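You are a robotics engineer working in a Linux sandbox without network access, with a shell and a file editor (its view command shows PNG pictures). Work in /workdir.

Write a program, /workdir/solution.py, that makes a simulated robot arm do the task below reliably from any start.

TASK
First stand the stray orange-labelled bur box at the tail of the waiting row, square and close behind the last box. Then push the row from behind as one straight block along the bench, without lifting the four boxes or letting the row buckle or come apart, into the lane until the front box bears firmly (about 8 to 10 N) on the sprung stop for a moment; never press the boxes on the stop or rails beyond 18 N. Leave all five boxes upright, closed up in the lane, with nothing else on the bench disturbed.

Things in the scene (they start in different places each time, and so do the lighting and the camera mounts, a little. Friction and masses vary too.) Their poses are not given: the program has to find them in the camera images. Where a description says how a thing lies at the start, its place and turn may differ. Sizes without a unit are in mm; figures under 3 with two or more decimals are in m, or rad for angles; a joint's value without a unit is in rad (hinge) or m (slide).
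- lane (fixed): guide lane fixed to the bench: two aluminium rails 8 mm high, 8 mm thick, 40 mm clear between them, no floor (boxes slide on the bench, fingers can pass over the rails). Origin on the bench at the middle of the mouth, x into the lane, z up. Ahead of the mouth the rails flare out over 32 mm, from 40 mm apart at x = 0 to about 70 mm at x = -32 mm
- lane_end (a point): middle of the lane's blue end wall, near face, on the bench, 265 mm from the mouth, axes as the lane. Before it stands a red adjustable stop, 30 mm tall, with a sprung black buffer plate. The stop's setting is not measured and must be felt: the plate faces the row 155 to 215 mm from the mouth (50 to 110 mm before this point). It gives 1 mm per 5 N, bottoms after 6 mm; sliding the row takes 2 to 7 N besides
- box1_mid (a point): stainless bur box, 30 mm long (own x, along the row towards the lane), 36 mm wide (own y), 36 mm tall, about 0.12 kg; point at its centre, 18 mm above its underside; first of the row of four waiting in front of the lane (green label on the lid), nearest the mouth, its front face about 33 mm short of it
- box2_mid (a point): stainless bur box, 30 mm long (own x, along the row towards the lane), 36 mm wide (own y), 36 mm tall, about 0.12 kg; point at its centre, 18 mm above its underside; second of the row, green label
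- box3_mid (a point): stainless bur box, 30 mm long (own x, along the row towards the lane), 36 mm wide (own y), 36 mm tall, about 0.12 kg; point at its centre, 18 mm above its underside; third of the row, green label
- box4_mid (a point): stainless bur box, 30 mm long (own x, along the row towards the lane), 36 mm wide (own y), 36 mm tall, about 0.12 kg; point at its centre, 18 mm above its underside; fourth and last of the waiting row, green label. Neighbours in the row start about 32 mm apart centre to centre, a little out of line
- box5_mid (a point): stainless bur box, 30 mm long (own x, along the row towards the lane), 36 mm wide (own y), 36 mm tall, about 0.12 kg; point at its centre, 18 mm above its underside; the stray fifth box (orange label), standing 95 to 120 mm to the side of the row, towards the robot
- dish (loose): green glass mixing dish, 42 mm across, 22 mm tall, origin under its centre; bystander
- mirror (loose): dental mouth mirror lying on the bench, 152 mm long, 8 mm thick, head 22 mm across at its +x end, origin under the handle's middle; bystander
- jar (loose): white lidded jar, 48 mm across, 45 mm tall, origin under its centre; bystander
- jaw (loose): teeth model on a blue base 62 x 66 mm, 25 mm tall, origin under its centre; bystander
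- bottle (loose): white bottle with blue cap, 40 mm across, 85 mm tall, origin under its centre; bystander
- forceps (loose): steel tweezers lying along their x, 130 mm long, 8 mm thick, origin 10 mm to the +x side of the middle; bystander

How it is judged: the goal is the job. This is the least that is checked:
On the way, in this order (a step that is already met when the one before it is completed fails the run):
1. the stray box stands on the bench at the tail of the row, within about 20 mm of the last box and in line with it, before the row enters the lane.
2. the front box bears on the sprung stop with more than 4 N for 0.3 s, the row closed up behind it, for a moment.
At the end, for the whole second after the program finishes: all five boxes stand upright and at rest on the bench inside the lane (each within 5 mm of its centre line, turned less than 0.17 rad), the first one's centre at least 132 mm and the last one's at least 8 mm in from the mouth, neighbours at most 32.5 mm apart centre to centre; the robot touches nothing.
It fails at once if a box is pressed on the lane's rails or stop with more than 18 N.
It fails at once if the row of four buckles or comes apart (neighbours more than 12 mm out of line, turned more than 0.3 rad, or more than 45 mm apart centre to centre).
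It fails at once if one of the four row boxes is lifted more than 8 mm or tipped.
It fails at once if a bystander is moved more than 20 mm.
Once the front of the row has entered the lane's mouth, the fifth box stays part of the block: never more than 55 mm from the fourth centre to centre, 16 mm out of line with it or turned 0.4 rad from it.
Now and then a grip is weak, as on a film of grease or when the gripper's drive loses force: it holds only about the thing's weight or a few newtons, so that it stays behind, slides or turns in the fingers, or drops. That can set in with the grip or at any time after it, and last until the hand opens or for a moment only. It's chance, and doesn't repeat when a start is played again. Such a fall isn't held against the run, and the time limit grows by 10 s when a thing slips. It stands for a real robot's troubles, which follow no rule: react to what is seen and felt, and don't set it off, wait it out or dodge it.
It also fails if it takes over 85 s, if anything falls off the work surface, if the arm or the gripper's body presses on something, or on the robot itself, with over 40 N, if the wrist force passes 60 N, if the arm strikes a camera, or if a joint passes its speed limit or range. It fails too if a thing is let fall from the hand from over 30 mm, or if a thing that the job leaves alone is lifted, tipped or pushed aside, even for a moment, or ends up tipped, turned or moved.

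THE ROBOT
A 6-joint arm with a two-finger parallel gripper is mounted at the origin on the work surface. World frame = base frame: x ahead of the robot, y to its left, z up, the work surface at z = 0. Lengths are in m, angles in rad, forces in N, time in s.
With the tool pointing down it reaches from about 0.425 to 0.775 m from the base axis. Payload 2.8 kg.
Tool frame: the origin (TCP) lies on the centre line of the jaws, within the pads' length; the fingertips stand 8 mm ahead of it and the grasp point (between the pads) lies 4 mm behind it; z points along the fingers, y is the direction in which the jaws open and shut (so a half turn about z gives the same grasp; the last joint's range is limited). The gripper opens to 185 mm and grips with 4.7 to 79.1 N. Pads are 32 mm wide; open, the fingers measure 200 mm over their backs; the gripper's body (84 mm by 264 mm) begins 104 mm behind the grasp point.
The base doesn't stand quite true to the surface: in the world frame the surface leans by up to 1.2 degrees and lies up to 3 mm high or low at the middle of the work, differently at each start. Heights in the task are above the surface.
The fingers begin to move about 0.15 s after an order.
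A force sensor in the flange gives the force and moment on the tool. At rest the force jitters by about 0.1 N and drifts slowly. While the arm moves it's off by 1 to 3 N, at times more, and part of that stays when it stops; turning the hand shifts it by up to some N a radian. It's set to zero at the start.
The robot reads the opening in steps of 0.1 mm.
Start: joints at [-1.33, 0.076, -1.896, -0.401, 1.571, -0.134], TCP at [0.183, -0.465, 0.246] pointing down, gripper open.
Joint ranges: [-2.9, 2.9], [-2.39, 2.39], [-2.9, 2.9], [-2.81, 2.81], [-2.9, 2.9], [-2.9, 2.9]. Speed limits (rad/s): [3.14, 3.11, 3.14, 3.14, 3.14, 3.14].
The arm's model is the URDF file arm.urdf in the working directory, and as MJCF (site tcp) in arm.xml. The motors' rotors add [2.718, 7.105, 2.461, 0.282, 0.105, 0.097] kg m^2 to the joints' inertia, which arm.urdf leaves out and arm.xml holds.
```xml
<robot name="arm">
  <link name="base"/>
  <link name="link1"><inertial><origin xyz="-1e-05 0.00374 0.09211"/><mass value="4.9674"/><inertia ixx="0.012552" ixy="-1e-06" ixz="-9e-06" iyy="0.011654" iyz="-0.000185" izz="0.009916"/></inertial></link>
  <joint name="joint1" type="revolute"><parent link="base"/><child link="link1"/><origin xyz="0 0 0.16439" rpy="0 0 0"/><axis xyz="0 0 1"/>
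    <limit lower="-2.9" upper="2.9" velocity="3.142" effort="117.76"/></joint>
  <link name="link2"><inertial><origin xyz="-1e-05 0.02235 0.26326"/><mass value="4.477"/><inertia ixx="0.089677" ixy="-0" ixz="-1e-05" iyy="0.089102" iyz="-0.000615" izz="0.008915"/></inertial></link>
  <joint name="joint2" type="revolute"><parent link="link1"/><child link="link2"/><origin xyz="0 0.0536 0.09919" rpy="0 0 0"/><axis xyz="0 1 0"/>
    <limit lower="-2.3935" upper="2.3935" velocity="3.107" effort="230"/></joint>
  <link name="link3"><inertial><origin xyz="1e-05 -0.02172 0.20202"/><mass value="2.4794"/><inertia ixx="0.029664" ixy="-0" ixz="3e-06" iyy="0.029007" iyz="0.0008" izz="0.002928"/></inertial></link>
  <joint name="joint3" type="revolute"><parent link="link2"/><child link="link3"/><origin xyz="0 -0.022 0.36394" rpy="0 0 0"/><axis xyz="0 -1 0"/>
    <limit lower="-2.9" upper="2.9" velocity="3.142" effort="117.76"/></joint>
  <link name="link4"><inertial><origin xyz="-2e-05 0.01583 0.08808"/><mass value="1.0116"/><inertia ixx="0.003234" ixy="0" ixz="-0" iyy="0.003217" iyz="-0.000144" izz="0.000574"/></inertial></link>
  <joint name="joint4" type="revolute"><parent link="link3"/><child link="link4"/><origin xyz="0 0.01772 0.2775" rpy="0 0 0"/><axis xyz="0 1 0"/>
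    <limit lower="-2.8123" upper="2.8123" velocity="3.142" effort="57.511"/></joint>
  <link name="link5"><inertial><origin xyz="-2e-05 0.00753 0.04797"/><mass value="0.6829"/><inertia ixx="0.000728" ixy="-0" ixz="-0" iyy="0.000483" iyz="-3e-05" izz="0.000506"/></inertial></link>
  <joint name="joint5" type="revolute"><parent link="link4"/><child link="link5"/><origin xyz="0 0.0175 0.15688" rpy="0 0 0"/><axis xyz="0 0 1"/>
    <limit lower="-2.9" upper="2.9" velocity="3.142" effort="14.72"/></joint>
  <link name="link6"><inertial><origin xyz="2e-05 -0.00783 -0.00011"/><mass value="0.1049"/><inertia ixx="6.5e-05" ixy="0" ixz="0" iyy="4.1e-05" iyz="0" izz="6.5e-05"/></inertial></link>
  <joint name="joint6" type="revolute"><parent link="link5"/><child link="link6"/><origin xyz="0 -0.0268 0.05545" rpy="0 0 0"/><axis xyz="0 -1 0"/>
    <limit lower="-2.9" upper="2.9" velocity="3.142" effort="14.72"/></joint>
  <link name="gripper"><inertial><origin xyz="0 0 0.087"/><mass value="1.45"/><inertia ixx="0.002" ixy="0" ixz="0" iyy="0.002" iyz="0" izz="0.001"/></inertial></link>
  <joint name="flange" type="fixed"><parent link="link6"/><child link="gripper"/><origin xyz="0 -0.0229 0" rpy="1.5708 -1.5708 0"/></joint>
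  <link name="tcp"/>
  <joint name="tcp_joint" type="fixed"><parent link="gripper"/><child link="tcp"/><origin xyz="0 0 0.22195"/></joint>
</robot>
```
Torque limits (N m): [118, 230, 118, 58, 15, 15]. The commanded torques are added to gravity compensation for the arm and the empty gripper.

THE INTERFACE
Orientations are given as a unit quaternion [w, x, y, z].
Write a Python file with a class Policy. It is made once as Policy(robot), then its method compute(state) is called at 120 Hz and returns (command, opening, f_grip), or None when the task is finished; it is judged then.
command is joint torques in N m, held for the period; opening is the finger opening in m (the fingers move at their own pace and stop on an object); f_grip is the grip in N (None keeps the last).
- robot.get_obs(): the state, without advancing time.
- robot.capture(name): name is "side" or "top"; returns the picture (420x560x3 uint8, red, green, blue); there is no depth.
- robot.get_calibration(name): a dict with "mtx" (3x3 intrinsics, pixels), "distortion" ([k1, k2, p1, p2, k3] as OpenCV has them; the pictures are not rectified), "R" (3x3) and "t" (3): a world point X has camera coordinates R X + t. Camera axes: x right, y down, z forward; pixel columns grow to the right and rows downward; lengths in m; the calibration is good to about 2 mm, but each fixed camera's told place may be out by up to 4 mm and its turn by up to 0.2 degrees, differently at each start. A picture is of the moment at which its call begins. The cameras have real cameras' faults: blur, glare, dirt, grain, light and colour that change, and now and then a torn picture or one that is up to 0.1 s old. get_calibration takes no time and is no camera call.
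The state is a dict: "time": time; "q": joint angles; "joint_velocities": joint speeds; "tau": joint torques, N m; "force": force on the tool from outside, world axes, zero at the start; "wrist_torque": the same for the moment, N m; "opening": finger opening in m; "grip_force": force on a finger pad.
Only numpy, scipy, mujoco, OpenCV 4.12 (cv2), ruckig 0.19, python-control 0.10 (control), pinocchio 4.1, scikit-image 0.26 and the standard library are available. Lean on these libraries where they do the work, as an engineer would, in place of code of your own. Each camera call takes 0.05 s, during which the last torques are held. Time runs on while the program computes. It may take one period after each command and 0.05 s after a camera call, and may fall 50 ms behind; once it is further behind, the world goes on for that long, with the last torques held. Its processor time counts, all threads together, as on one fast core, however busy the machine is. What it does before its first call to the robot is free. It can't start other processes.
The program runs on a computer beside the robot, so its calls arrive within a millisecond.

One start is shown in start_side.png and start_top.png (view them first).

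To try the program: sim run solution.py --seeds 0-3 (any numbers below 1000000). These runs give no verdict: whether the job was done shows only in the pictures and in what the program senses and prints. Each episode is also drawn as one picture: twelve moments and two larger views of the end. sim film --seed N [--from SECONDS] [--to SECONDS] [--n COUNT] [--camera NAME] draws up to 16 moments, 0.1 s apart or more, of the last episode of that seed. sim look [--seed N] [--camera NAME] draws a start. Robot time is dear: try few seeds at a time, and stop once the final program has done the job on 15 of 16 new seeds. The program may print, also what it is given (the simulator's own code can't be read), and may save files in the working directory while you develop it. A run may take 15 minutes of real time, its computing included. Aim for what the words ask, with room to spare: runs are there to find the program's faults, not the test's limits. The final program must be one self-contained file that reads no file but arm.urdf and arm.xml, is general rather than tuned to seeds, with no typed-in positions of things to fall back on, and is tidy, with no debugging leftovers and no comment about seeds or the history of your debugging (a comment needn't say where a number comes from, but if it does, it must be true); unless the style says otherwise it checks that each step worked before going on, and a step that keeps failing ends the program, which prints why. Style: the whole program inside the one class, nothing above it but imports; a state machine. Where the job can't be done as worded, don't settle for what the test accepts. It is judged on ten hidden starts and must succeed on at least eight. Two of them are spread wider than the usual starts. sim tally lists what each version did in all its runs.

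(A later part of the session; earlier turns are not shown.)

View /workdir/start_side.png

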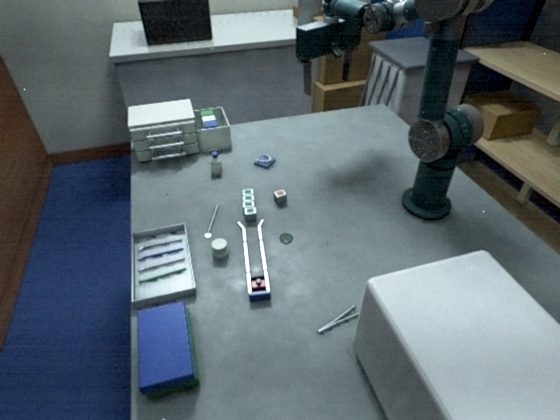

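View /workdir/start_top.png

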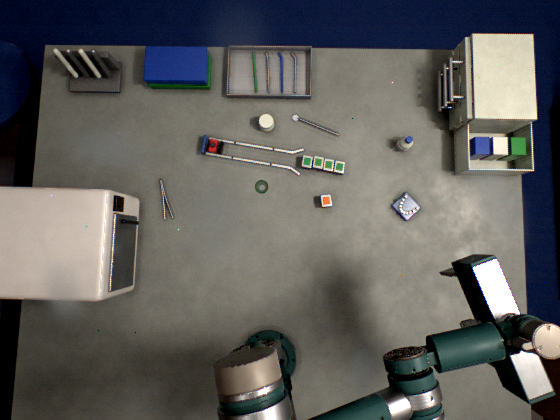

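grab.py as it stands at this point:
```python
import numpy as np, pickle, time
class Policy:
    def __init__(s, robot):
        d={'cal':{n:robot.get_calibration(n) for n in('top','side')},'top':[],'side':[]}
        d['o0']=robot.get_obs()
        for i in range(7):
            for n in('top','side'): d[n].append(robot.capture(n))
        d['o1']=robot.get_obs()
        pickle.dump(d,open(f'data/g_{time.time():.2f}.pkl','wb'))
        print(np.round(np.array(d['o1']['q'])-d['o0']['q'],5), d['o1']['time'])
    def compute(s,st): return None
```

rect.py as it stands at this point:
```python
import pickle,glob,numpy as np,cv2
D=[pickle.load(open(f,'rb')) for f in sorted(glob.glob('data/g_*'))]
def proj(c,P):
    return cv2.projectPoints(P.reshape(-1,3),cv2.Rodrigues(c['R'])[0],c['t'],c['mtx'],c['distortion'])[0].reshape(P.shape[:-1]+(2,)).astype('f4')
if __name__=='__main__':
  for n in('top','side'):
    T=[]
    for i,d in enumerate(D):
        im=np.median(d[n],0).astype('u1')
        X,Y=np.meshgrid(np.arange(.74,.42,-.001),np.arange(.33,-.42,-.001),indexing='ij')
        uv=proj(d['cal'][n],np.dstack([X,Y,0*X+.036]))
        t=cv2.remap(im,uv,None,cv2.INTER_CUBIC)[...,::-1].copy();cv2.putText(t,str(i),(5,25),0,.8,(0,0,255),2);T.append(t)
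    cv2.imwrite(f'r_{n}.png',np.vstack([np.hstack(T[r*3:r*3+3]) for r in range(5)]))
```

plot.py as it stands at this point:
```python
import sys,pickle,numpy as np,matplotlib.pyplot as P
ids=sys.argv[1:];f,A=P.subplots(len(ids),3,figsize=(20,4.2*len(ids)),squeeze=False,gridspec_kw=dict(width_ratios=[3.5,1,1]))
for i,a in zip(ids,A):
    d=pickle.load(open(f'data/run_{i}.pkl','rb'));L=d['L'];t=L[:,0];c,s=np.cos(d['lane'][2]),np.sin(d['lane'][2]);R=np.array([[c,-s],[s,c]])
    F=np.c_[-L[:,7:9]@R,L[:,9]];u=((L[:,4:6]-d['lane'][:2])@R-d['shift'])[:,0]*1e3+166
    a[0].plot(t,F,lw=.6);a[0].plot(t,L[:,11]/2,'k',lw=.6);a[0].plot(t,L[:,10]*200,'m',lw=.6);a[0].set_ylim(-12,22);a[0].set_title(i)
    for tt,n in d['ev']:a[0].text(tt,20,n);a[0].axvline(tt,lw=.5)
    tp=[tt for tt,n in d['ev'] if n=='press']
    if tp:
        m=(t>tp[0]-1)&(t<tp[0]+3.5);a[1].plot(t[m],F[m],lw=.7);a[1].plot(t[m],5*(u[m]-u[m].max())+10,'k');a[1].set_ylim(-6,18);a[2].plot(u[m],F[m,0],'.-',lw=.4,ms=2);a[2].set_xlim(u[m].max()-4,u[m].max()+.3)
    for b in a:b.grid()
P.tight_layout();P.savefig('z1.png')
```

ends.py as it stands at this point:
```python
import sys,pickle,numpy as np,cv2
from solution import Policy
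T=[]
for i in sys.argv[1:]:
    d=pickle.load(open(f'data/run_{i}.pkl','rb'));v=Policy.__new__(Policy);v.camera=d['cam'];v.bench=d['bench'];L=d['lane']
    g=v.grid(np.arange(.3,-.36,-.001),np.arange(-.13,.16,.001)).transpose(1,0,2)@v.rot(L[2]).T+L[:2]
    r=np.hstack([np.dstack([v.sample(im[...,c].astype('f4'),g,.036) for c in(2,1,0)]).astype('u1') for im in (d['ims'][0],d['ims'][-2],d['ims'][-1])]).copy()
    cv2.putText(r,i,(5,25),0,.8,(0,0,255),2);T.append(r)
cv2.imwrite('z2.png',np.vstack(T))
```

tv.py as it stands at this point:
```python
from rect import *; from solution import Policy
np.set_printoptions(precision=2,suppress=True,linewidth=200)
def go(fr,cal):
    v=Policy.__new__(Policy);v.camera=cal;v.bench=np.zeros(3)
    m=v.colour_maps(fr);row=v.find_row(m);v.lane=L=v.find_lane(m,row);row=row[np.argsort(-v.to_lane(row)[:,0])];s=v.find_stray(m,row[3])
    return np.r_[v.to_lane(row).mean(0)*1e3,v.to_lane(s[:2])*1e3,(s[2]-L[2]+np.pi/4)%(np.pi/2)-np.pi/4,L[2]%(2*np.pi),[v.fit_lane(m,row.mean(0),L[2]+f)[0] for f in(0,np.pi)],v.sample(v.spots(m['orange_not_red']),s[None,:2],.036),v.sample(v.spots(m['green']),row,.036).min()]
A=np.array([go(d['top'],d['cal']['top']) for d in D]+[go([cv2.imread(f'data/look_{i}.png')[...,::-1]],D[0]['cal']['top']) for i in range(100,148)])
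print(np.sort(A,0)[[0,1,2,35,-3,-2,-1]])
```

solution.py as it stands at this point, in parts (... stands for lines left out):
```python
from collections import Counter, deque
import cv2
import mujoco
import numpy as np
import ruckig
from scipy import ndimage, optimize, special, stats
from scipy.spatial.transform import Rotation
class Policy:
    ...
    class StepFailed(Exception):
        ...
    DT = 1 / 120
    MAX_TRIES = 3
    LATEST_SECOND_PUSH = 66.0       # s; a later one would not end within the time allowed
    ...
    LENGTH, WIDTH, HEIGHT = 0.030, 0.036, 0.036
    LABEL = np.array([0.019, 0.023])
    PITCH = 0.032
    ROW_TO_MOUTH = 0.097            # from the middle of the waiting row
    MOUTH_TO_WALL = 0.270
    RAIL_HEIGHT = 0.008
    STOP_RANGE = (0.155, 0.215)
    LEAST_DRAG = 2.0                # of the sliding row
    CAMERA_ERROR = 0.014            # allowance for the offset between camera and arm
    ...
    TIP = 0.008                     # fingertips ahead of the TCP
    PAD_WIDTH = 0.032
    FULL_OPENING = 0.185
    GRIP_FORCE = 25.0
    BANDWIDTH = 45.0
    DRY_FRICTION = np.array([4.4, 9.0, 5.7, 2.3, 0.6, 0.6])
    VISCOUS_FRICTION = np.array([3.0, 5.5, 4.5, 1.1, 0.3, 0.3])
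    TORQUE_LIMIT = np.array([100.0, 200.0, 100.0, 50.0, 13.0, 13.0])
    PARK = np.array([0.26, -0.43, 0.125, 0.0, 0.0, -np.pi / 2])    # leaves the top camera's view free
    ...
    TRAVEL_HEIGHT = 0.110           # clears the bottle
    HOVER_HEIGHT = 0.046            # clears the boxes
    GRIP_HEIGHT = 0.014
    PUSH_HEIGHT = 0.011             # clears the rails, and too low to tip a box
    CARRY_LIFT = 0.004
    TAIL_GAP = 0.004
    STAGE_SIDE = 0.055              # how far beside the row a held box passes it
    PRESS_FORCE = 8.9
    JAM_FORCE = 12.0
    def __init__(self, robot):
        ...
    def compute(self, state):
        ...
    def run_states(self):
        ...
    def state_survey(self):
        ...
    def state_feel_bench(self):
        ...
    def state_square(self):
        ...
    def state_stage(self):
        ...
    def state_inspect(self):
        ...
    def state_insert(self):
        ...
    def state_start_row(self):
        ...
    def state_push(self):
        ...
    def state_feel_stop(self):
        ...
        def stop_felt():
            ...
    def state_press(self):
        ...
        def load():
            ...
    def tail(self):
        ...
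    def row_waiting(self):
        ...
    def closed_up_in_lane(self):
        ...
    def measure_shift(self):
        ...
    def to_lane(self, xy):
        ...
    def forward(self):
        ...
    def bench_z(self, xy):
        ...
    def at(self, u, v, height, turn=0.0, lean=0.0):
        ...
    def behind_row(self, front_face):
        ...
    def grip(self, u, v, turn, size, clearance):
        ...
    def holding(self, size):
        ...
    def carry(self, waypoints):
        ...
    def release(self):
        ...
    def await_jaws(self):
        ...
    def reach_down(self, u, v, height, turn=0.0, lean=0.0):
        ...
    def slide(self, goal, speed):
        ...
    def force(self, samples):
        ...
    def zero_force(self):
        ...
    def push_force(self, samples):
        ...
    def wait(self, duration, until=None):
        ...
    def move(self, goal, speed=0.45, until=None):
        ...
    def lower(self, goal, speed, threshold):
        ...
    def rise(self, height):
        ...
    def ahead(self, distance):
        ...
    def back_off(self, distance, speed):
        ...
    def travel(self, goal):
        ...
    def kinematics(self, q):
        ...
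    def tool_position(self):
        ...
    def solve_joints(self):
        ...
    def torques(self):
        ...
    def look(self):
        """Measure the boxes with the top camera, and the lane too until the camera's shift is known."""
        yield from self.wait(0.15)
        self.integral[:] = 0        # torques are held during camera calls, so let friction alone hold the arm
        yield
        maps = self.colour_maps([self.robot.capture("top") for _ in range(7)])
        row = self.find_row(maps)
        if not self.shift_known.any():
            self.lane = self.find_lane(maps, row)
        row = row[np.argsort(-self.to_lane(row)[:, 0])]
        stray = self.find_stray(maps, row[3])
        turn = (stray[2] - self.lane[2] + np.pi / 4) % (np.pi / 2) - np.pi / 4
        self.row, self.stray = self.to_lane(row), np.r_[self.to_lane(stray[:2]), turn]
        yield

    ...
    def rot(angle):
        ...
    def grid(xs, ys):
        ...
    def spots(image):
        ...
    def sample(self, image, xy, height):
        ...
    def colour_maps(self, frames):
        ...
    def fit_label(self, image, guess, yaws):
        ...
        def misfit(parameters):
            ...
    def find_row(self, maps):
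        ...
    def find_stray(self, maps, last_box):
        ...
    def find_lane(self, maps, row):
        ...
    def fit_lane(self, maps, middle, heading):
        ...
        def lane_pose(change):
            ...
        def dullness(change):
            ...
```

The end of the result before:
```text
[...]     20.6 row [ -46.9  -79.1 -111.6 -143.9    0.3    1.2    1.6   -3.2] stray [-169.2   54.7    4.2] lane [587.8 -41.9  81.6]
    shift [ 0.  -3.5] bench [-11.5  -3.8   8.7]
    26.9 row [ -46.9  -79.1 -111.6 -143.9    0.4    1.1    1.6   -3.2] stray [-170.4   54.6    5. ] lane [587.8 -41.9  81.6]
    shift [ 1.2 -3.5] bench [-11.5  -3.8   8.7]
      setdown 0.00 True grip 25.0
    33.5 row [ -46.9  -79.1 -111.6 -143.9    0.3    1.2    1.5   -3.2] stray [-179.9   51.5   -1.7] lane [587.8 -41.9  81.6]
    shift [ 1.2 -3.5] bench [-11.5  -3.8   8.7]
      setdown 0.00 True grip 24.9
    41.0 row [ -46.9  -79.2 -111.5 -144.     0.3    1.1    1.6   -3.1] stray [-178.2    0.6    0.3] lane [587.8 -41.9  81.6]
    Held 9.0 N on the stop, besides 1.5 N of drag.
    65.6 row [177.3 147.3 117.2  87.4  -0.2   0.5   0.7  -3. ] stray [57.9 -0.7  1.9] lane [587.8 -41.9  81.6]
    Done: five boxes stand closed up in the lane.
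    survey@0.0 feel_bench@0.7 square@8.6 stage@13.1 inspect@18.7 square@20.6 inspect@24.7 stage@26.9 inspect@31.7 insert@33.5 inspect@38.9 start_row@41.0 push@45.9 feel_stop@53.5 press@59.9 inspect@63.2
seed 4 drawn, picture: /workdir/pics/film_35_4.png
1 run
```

```bash
cd /workdir; sed -n 10,270p solution.py; sim run solution.py --seeds 2000-2007
```

```text

class Policy:
    """Stands the stray bur box at the tail of the row and pushes the row onto the lane's stop.

    A state machine. Each state is a generator that yields once per control period and returns
    the next state's name. Without mishaps the order is

        survey, feel_bench, square, stage, inspect, insert, inspect,
        start_row, push, feel_stop, press, inspect.

    A failed step leads to `inspect`, which looks again and picks the state that suits what it sees.
    Lane coordinates are u (into the lane, from its mouth), v (to the left) and turn (about the vertical).
    """

    class StepFailed(Exception):
        """A check on the step under way did not hold."""

    DT = 1 / 120
    MAX_TRIES = 3
    LATEST_SECOND_PUSH = 66.0       # s; a later one would not end within the time allowed

    # The scene.
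    LENGTH, WIDTH, HEIGHT = 0.030, 0.036, 0.036
    LABEL = np.array([0.019, 0.023])
    PITCH = 0.032
    ROW_TO_MOUTH = 0.097            # from the middle of the waiting row
    MOUTH_TO_WALL = 0.270
    RAIL_HEIGHT = 0.008
    STOP_RANGE = (0.155, 0.215)
    LEAST_DRAG = 2.0                # of the sliding row
    CAMERA_ERROR = 0.014            # allowance for the offset between camera and arm

    # The robot.
    TIP = 0.008                     # fingertips ahead of the TCP
    PAD_WIDTH = 0.032
    FULL_OPENING = 0.185
    GRIP_FORCE = 25.0
    BANDWIDTH = 45.0
    DRY_FRICTION = np.array([4.4, 9.0, 5.7, 2.3, 0.6, 0.6])
    VISCOUS_FRICTION = np.array([3.0, 5.5, 4.5, 1.1, 0.3, 0.3])
    TORQUE_LIMIT = np.array([100.0, 200.0, 100.0, 50.0, 13.0, 13.0])
    PARK = np.array([0.26, -0.43, 0.125, 0.0, 0.0, -np.pi / 2])    # leaves the top camera's view free

    # The job. Heights are of the fingertips above the bench.
    TRAVEL_HEIGHT = 0.110           # clears the bottle
    HOVER_HEIGHT = 0.046            # clears the boxes
    GRIP_HEIGHT = 0.014
    PUSH_HEIGHT = 0.011             # clears the rails, and too low to tip a box
    CARRY_LIFT = 0.004
    TAIL_GAP = 0.004
    STAGE_SIDE = 0.055              # how far beside the row a held box passes it
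    PRESS_FORCE = 8.9
    JAM_FORCE = 12.0

    def __init__(self, robot):
        self.model = mujoco.MjModel.from_xml_path("arm.xml")
        self.model.opt.gravity[:] = 0
        self.data = mujoco.MjData(self.model)
        self.robot = robot
        self.camera = {key: np.array(value, float) for key, value in robot.get_calibration("top").items()}
        self.obs = robot.get_obs()

        # The commanded tool pose is (x, y, z, tilt about x, tilt about y, yaw).
        self.q_ref = np.array(self.obs["q"], float)
        position, axes, _ = self.kinematics(self.q_ref)
        self.pose = np.r_[position, 0.0, 0.0, np.arctan2(axes[1, 0], axes[0, 0])]
        self.q_ref = self.solve_joints()
        self.qd_ref = np.zeros(6)
        self.integral = np.zeros(6)
        self.opening = self.FULL_OPENING
        self.forces = deque(maxlen=60)

        self.bench = np.zeros(3)    # z = a x + b y + c
        self.lane = None            # world (x, y, yaw), as the camera sees it
        self.shift = np.zeros(2)    # (u, v) to add to what the camera sees to get where the arm finds it
        self.shift_known = np.zeros(2, bool)
        self.row = None             # (u, v) of the four boxes, front first
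        self.stray = None           # (u, v, turn)
        self.left_at = None         # where the hand left the stray box, and which of u and v are certain
        self.force_zero = None      # sensor reading just before a push
        self.drag = self.LEAST_DRAG
        self.pressed = False

        self.visits = Counter()
        self.machine = self.run_states()

    def compute(self, state):
        self.obs = state
        self.forces.append(np.array(state["force"]))
        try:
            next(self.machine)
        except StopIteration:
            return None
        return self.torques(), self.opening, self.GRIP_FORCE

    # ------------------------------------------------------------------ state machine

    def run_states(self):
        state, trouble = "survey", "the camera shows that it did not work"
        while state != "done":
            self.visits[state] += 1
            if self.visits[state] > self.MAX_TRIES:
                print(f"Giving up: '{state}' was tried {self.MAX_TRIES} times; {trouble}.")
                yield from self.rise(self.TRAVEL_HEIGHT)
                return
            try:
                state = yield from getattr(self, f"state_{state}")()
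            except self.StepFailed as failure:
                trouble = str(failure)
                print(f"'{state}' failed: {trouble}.")
                if state in ("survey", "inspect"):
                    yield from self.wait(1.0)       # the light may improve
                elif state != "feel_bench":
                    state = "inspect"
        print("Done: five boxes stand closed up in the lane.")

    def state_survey(self):
        """Find the lane and the boxes from the start pose."""
        self.opening = 0.0
        yield from self.look()
        return "feel_bench"

    def state_feel_bench(self):
        """Measure the bench's plane: touch it twice in the empty lane and once beside the row."""
        self.opening = 0.0
        beside = (self.row[3, 0] + 0.010, self.stray[1] / 2)
        touches, ceiling = [], 0.013
        yield from self.travel(self.at(0.110, 0.0, self.HOVER_HEIGHT))
        for (u, v), hop in (((0.110, 0.0), 0.015), ((0.010, 0.0), 0.050), (beside, 0.050)):
            over = self.at(u, v, 0.0)
            over[2] = self.pose[2]
            yield from self.move(over)
            yield from self.move(self.at(u, v, ceiling), 0.12)
            if not (yield from self.lower(self.at(u, v, -0.012), 0.012, 3.0)):
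                raise self.StepFailed("the bench was not felt")
            touches.append(self.tool_position() - [0, 0, self.TIP])
            self.bench, ceiling = np.array([0.0, 0.0, touches[-1][2]]), 0.005
            yield from self.rise(hop)
        touches = np.array(touches)
        plane = np.linalg.solve(np.c_[touches[:, :2], np.ones(3)], touches[:, 2])
        if np.linalg.norm(plane[:2]) > 0.04:
            self.bench = np.zeros(3)
            raise self.StepFailed("the touches do not lie on a nearly level plane")
        self.bench = plane
        return "square"

    def state_square(self):
        """Close the jaws along the stray box, which squares it and fixes where it is lengthwise."""
        u, v, turn = self.stray
        yield from self.grip(u, v, turn + np.pi / 2, self.LENGTH, self.CAMERA_ERROR)
        yield from self.release()
        if not self.shift_known[1]:
            return "stage"
        self.left_at = self.tool_position()[:2], [True, False]
        return "inspect"

    def state_stage(self):
        """Set the stray box down level with the row's tail, where the camera can check it."""
        u, v, turn = self.stray
        side = self.row[3, 1] + np.copysign(self.STAGE_SIDE, v)
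        yield from self.grip(u, v, turn, self.WIDTH, 0.007 if abs(v) < 0.070 else self.CAMERA_ERROR)
        way_out = [(u, side)] if abs(v) < abs(side) else []
        held_firmly = yield from self.carry(way_out + [(self.tail() - 0.002, side)])
        self.left_at = self.tool_position()[:2], [held_firmly, True]
        yield from self.release()
        return "inspect"

    def state_inspect(self):
        """Move aside, look, and choose what to do next."""
        yield from self.travel(self.PARK)
        yield from self.look()
        self.visits["inspect"] = 0
        if self.left_at:
            self.measure_shift()

        u, v, turn = self.stray
        if self.pressed and self.closed_up_in_lane():
            return "done"
        if self.pressed and self.obs["time"] > self.LATEST_SECOND_PUSH:
            raise self.StepFailed("the row does not look closed up in the lane, and time is running out")
        if not self.shift_known.all():
            return "square"
        if abs(u - self.tail()) < 0.007 and abs(v) < 0.004 and abs(turn) < 0.25:
            return "start_row" if self.row_waiting() else "push"
        clears_row = u < self.tail() + self.TAIL_GAP - 0.001
        return "insert" if clears_row or abs(v) < 0.010 else "stage"

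    def state_insert(self):
        """Stand the stray box on the lane's centre line, close behind the last box."""
        u, v, turn = self.stray
        setback = 0.002             # keeps the pads behind the box's front face
        yield from self.grip(u - setback, v, turn, self.WIDTH, 0.006)
        yield from self.carry([(self.tail() - setback, v), (self.tail() - setback, 0.0)])
        yield from self.release()
        return "inspect"

    def state_start_row(self):
        """Close the row up and start it with one finger of the open hand, the other being ahead of it.

        That needs little room behind the row, where a bystander may stand, and frees room for both fingers.
        """
        self.opening = self.FULL_OPENING
        start = self.stray[0] - self.LENGTH / 2 - 0.003 + self.FULL_OPENING / 2
        yield from self.reach_down(start, 0.0, self.PUSH_HEIGHT, np.pi / 2, lean=0.01)
        yield from self.zero_force()
        yield from self.slide(self.at(start + 0.040, 0.0, self.PUSH_HEIGHT, np.pi / 2, lean=0.01), 0.025)
        self.stray[0] += 0.037
        yield from self.back_off(0.003, 0.03)
        return "push"

    def state_push(self):
        """Push the row into the lane with the edges of both fingers, to a little short of the nearest stop."""
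        yield from self.rise(self.TRAVEL_HEIGHT)
        self.opening = 0.012
        front, goal = self.stray[0] + 4.5 * self.LENGTH, self.STOP_RANGE[0] - 0.025
        yield from self.reach_down(*self.behind_row(front - 0.004))
        yield from self.zero_force()
        if front < goal:
            yield from self.slide(self.at(*self.behind_row(goal)), 0.035)
        return "feel_stop"

    def state_feel_stop(self):
        """Go on slowly, measuring the row's drag, until the force rises clearly above it."""
        history = []

        def stop_felt():
            history.append(self.push_force(4))
            if len(history) < 150:
                return history[-1] > self.drag + 7.0
            self.drag = np.median(history[-120:-20])
            return history[-1] > self.drag + 3.0

        if not (yield from self.move(self.at(*self.behind_row(self.STOP_RANGE[1] + 0.015)), 0.010, stop_felt)):
            yield from self.back_off(0.005, 0.03)
            raise self.StepFailed("the stop was not felt")
        return "press"

    def state_press(self):
        """Load the stop, over and above the row's drag, hold, and let the spring out slowly."""
        def load():
            return self.push_force(10) - self.drag

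        if not (yield from self.move(self.ahead(0.0025), 0.001, lambda: load() > self.PRESS_FORCE)):
            return "feel_stop"
        yield from self.wait(0.8)
        print(f"Held {load():.1f} N on the stop, besides {self.drag:.1f} N of drag.")
        self.pressed = load() > 6.0
        yield from self.back_off(0.003, 0.005)
        yield from self.back_off(0.004, 0.03)
        return "inspect"

    # ------------------------------------------------------------------ what is known of the scene

    def tail(self):
        """The u at which the stray box belongs."""
        return self.row[3, 0] - self.LENGTH - self.TAIL_GAP

    def row_waiting(self):
        return self.row[0, 0] < -0.040

    def closed_up_in_lane(self):
seed 2000: ran (55.09 s, 0.36 s of it while the program computed)
  peaks (forces smoothed over 0.04 s; joint_speed as a share of its limit): {'wrist_N': 11.27, 'joint_speed': 0.55}
  printed:
    Held 8.9 N on the stop, besides 1.9 N of drag.
    Done: five boxes stand closed up in the lane.
seed 2001: ran (53.78 s, 0.37 s of it while the program computed)
  peaks (forces smoothed over 0.04 s; joint_speed as a share of its limit): {'wrist_N': 10.86, 'joint_speed': 0.56}
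  printed:
    The box seems to have slid in the jaws.
    Held 8.8 N on the stop, besides 1.9 N of drag.
    Done: five boxes stand closed up in the lane.
seed 2002: ran (55.43 s, 0.39 s of it while the program computed)
  peaks (forces smoothed over 0.04 s; joint_speed as a share of its limit): {'wrist_N': 10.17, 'joint_speed': 0.55}
  printed:
    Held 9.0 N on the stop, besides 1.2 N of drag.
    Done: five boxes stand closed up in the lane.
seed 2003: ran (56.36 s, 0.32 s of it while the program computed)
  peaks (forces smoothed over 0.04 s; joint_speed as a share of its limit): {'wrist_N': 11.08, 'joint_speed': 0.55}
  printed:
    Held 9.2 N on the stop, besides 1.9 N of drag.
    Done: five boxes stand closed up in the lane.
seed 2004: ran (53.26 s, 0.36 s of it while the program computed)
  peaks (forces smoothed over 0.04 s; joint_speed as a share of its limit): {'wrist_N': 10.31, 'joint_speed': 0.56}
  printed:
    The box seems to have slid in the jaws.
    Held 8.8 N on the stop, besides 1.3 N of drag.
    Done: five boxes stand closed up in the lane.
seed 2005: ran (50.99 s, 0.37 s of it while the program computed)
  peaks (forces smoothed over 0.04 s; joint_speed as a share of its limit): {'wrist_N': 10.12, 'joint_speed': 0.55}
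  printed:
    Held 8.7 N on the stop, besides 1.7 N of drag.
    Done: five boxes stand closed up in the lane.
seed 2006: ran (52.98 s, 0.37 s of it while the program computed)
  peaks (forces smoothed over 0.04 s; joint_speed as a share of its limit): {'wrist_N': 10.09, 'joint_speed': 0.55}
  printed:
    Held 9.0 N on the stop, besides 1.0 N of drag.
    Done: five boxes stand closed up in the lane.
seed 2007: ran (52.21 s, 0.35 s of it while the program computed)
  peaks (forces smoothed over 0.04 s; joint_speed as a share of its limit): {'wrist_N': 10.63, 'joint_speed': 0.55}
  printed:
    The box seems to have slid in the jaws.
    Held 9.0 N on the stop, besides 1.3 N of drag.
    Done: five boxes stand closed up in the lane.
seed 2000 drawn, picture: /workdir/pics/film_43_2000.png
seed 2001 drawn, picture: /workdir/pics/film_43_2001.png
seed 2002 drawn, picture: /workdir/pics/film_43_2002.png
seed 2003 drawn, picture: /workdir/pics/film_43_2003.png
seed 2004 drawn, picture: /workdir/pics/film_43_2004.png
seed 2005 drawn, picture: /workdir/pics/film_43_2005.png
seed 2006 drawn, picture: /workdir/pics/film_43_2006.png
seed 2007 drawn, picture: /workdir/pics/film_43_2007.png
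8 run
```

```bash
cd /workdir; cat > ed4.py <<'E'
s=open('solution.py').read()
def R(a,b):
    global s
    assert s.count(a)==1,a;s=s.replace(a,b)
R('''        self.visits["inspect"] = 0
''','')
R('''time is running out")
''','''time is running out")
        self.visits["inspect"] = 0      # only failed inspections count as tries
''')
R('''        turn = (stray[2] - self.lane[2] + np.pi / 4) % (np.pi / 2) - np.pi / 4
''','''        turn = (stray[2] - self.lane[2] + np.pi / 2) % np.pi - np.pi / 2
        if abs(turn) > 1.0:         # the label is nearly square, so its sides can be mistaken for each other
            turn -= np.copysign(np.pi / 2, turn)
''')
open('solution.py','w').write(s)
E
python ed4.py && python tv.py && python - <<'E'
from solution import *
p=Policy.__new__(Policy);p.visits=Counter();p.left_at=None;p.pressed=True;p.obs={'time':70};p.stray=np.zeros(3);p.row=np.zeros((4,2))
p.travel=p.look=p.wait=p.rise=lambda *a:iter([None])
def s():
    yield
    return 'inspect'
p.state_survey=s
print(len(list(zip(range(99),p.run_states()))))
E
sim run solution.py --seeds 3000-3007 | grep -v drawn
```

```text
seed 3000: ran (51.89 s, 0.41 s of it while the program computed)
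  peaks (forces smoothed over 0.04 s; joint_speed as a share of its limit): {'wrist_N': 10.49, 'joint_speed': 0.55}
  printed:
    Held 9.3 N on the stop, besides 1.0 N of drag.
    Done: five boxes stand closed up in the lane.
seed 3001: ran (51.54 s, 0.32 s of it while the program computed)
  peaks (forces smoothed over 0.04 s; joint_speed as a share of its limit): {'wrist_N': 9.87, 'joint_speed': 0.55}
  printed:
    Held 8.9 N on the stop, besides 1.4 N of drag.
    Done: five boxes stand closed up in the lane.
seed 3002: ran (50.15 s, 0.35 s of it while the program computed)
  peaks (forces smoothed over 0.04 s; joint_speed as a share of its limit): {'wrist_N': 11.07, 'joint_speed': 0.56}
  printed:
    Held 8.9 N on the stop, besides 1.1 N of drag.
    Done: five boxes stand closed up in the lane.
seed 3003: ran (58.13 s, 0.42 s of it while the program computed)
  peaks (forces smoothed over 0.04 s; joint_speed as a share of its limit): {'wrist_N': 9.84, 'joint_speed': 0.55}
  printed:
    The box seems to have slid in the jaws.
    Held 9.0 N on the stop, besides 1.0 N of drag.
    Done: five boxes stand closed up in the lane.
seed 3004: ran (51.92 s, 0.36 s of it while the program computed)
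  peaks (forces smoothed over 0.04 s; joint_speed as a share of its limit): {'wrist_N': 10.27, 'joint_speed': 0.55}
  printed:
    Held 8.7 N on the stop, besides 1.6 N of drag.
    Done: five boxes stand closed up in the lane.
seed 3005: ran (5.9 s, 0.07 s of it while the program computed)
  peaks (forces smoothed over 0.04 s; joint_speed as a share of its limit): {'wrist_N': 0.68, 'joint_speed': 0.01}
  printed:
    'survey' failed: a label is too unclear to measure.
    'survey' failed: a label is too unclear to measure.
    'survey' failed: a label is too unclear to measure.
    Giving up: 'survey' was tried 3 times; a label is too unclear to measure.
seed 3006: ran (40.69 s, 0.66 s of it while the program computed)
  peaks (forces smoothed over 0.04 s; joint_speed as a share of its limit): {'wrist_N': 6.29, 'joint_speed': 0.56}
  printed:
    The box seems to have slid in the jaws.
    'insert' failed: the fingers met something on the way down.
    'insert' failed: the fingers met something on the way down.
    'insert' failed: the fingers met something on the way down.
    Giving up: 'insert' was tried 3 times; the fingers met something on the way down.
seed 3007: ran (6.08 s, 0.26 s of it while the program computed)
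  peaks (forces smoothed over 0.04 s; joint_speed as a share of its limit): {'wrist_N': 0.7, 'joint_speed': 0.01}
  printed:
    'survey' failed: the lane is not seen in line with the row.
    'survey' failed: the lane is not seen in line with the row.
    'survey' failed: the lane is not seen in line with the row.
    Giving up: 'survey' was tried 3 times; the lane is not seen in line with the row.
8 run
Traceback (most recent call last):
  File "/workdir/tv.py", line 7, in <module>
    A=np.array([go(d['top'],d['cal']['top']) for d in D]+[go([cv2.imread(f'data/look_{i}.png')[...,::-1]],D[0]['cal']['top']) for i in range(100,148)])
                ~~^^^^^^^^^^^^^^^^^^^^^^^^^^
  File "/workdir/tv.py", line 5, in go
    m=v.colour_maps(fr);row=v.find_row(m);v.lane=L=v.find_lane(m,row);row=row[np.argsort(-v.to_lane(row)[:,0])];s=v.find_stray(m,row[3])
                                                   ~~~~~~~~~~~^^^^^^^
  File "/workdir/solution.py", line 571, in find_lane
    headings = [heading, heading + np.pi] if self.lane is None else [self.lane[2]]
                                             ^^^^^^^^^
AttributeError: 'Policy' object has no attribute 'lane'
```

```bash
cd /workdir; sed -i 's/v.camera=cal;/v.camera=cal;v.lane=None;/' tv.py; for s in 3005 3007; do sim run grab.py --seeds $s >/dev/null; mv $(ls -t data/g_* | head -1) data/g_z$s.pkl; done
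python -c "
from rect import *
z=lambda a:cv2.resize(a.astype('u1'),(1000,600),interpolation=cv2.INTER_CUBIC)
cv2.imwrite('z3.png',np.vstack([np.hstack([z(np.median(d['top'],0)[100:250,150:400]),z(np.median(d['side'],0)[150:330,120:420])]) for d in D[-2:]])[...,::-1])"
cat solution.py devtail.py > dev.py; sim run dev.py --seeds 3006 | tee o.txt; I=$(grep ' id ' o.txt | awk '{print $2}'); python plot.py $I; python ends.py $I
```

View /workdir/z3.png

View /workdir/z1.png

View /workdir/z2.png

```text
seed 3006: ran (40.67 s, 0.61 s of it while the program computed)
  peaks (forces smoothed over 0.04 s; joint_speed as a share of its limit): {'wrist_N': 6.6, 'joint_speed': 0.56}
  printed:
    id 578879
    0.7 row [ -47.7  -79.6 -112.4 -145.5    0.8    0.2    1.3   -2.2] stray [-65.1 107.3  10.7] lane [ 525.5 -126.1   87. ]
    The box seems to have slid in the jaws.
      setdown 1.85 False grip 26.4
    20.9 row [ -47.6  -79.6 -112.4 -145.5    0.7    0.3    1.2   -2.4] stray [-184.6   54.4    3. ] lane [ 525.3 -126.    87. ]
    shift [ 0.  -1.7] bench [ 5.5  4.9 -1.4]
    27.3 row [ -47.6  -79.7 -112.4 -145.5    0.5    0.2    1.3   -2.4] stray [-187.6   53.     4.8] lane [ 525.3 -126.    87. ]
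    shift [ 3.1 -1.7] bench [ 5.5  4.9 -1.4]
    'insert' failed: the fingers met something on the way down.
    31.3 row [ -47.7  -79.7 -112.3 -145.6    0.7    0.3    1.3   -2.4] stray [-187.6   53.1    4.1] lane [ 525.3 -126.    87. ]
    'insert' failed: the fingers met something on the way down.
    35.3 row [ -47.6  -79.7 -112.4 -145.5    0.6    0.2    1.3   -2.2] stray [-187.5   53.     5.5] lane [ 525.3 -126.    87. ]
    'insert' failed: the fingers met something on the way down.
    39.4 row [ -47.8  -79.8 -112.6 -145.6    0.7    0.2    1.3   -2.3] stray [-187.6   53.1    7. ] lane [ 525.3 -126.    87. ]
    Giving up: 'insert' was tried 3 times; the fingers met something on the way down.
    survey@0.0 feel_bench@0.7 square@8.7 stage@13.3 inspect@19.1 square@20.9 inspect@25.0 insert@27.3 inspect@29.4 insert@31.3 inspect@33.4 insert@35.3 inspect@37.5
seed 3006 drawn, picture: /workdir/pics/film_54_3006.png
1 run
```

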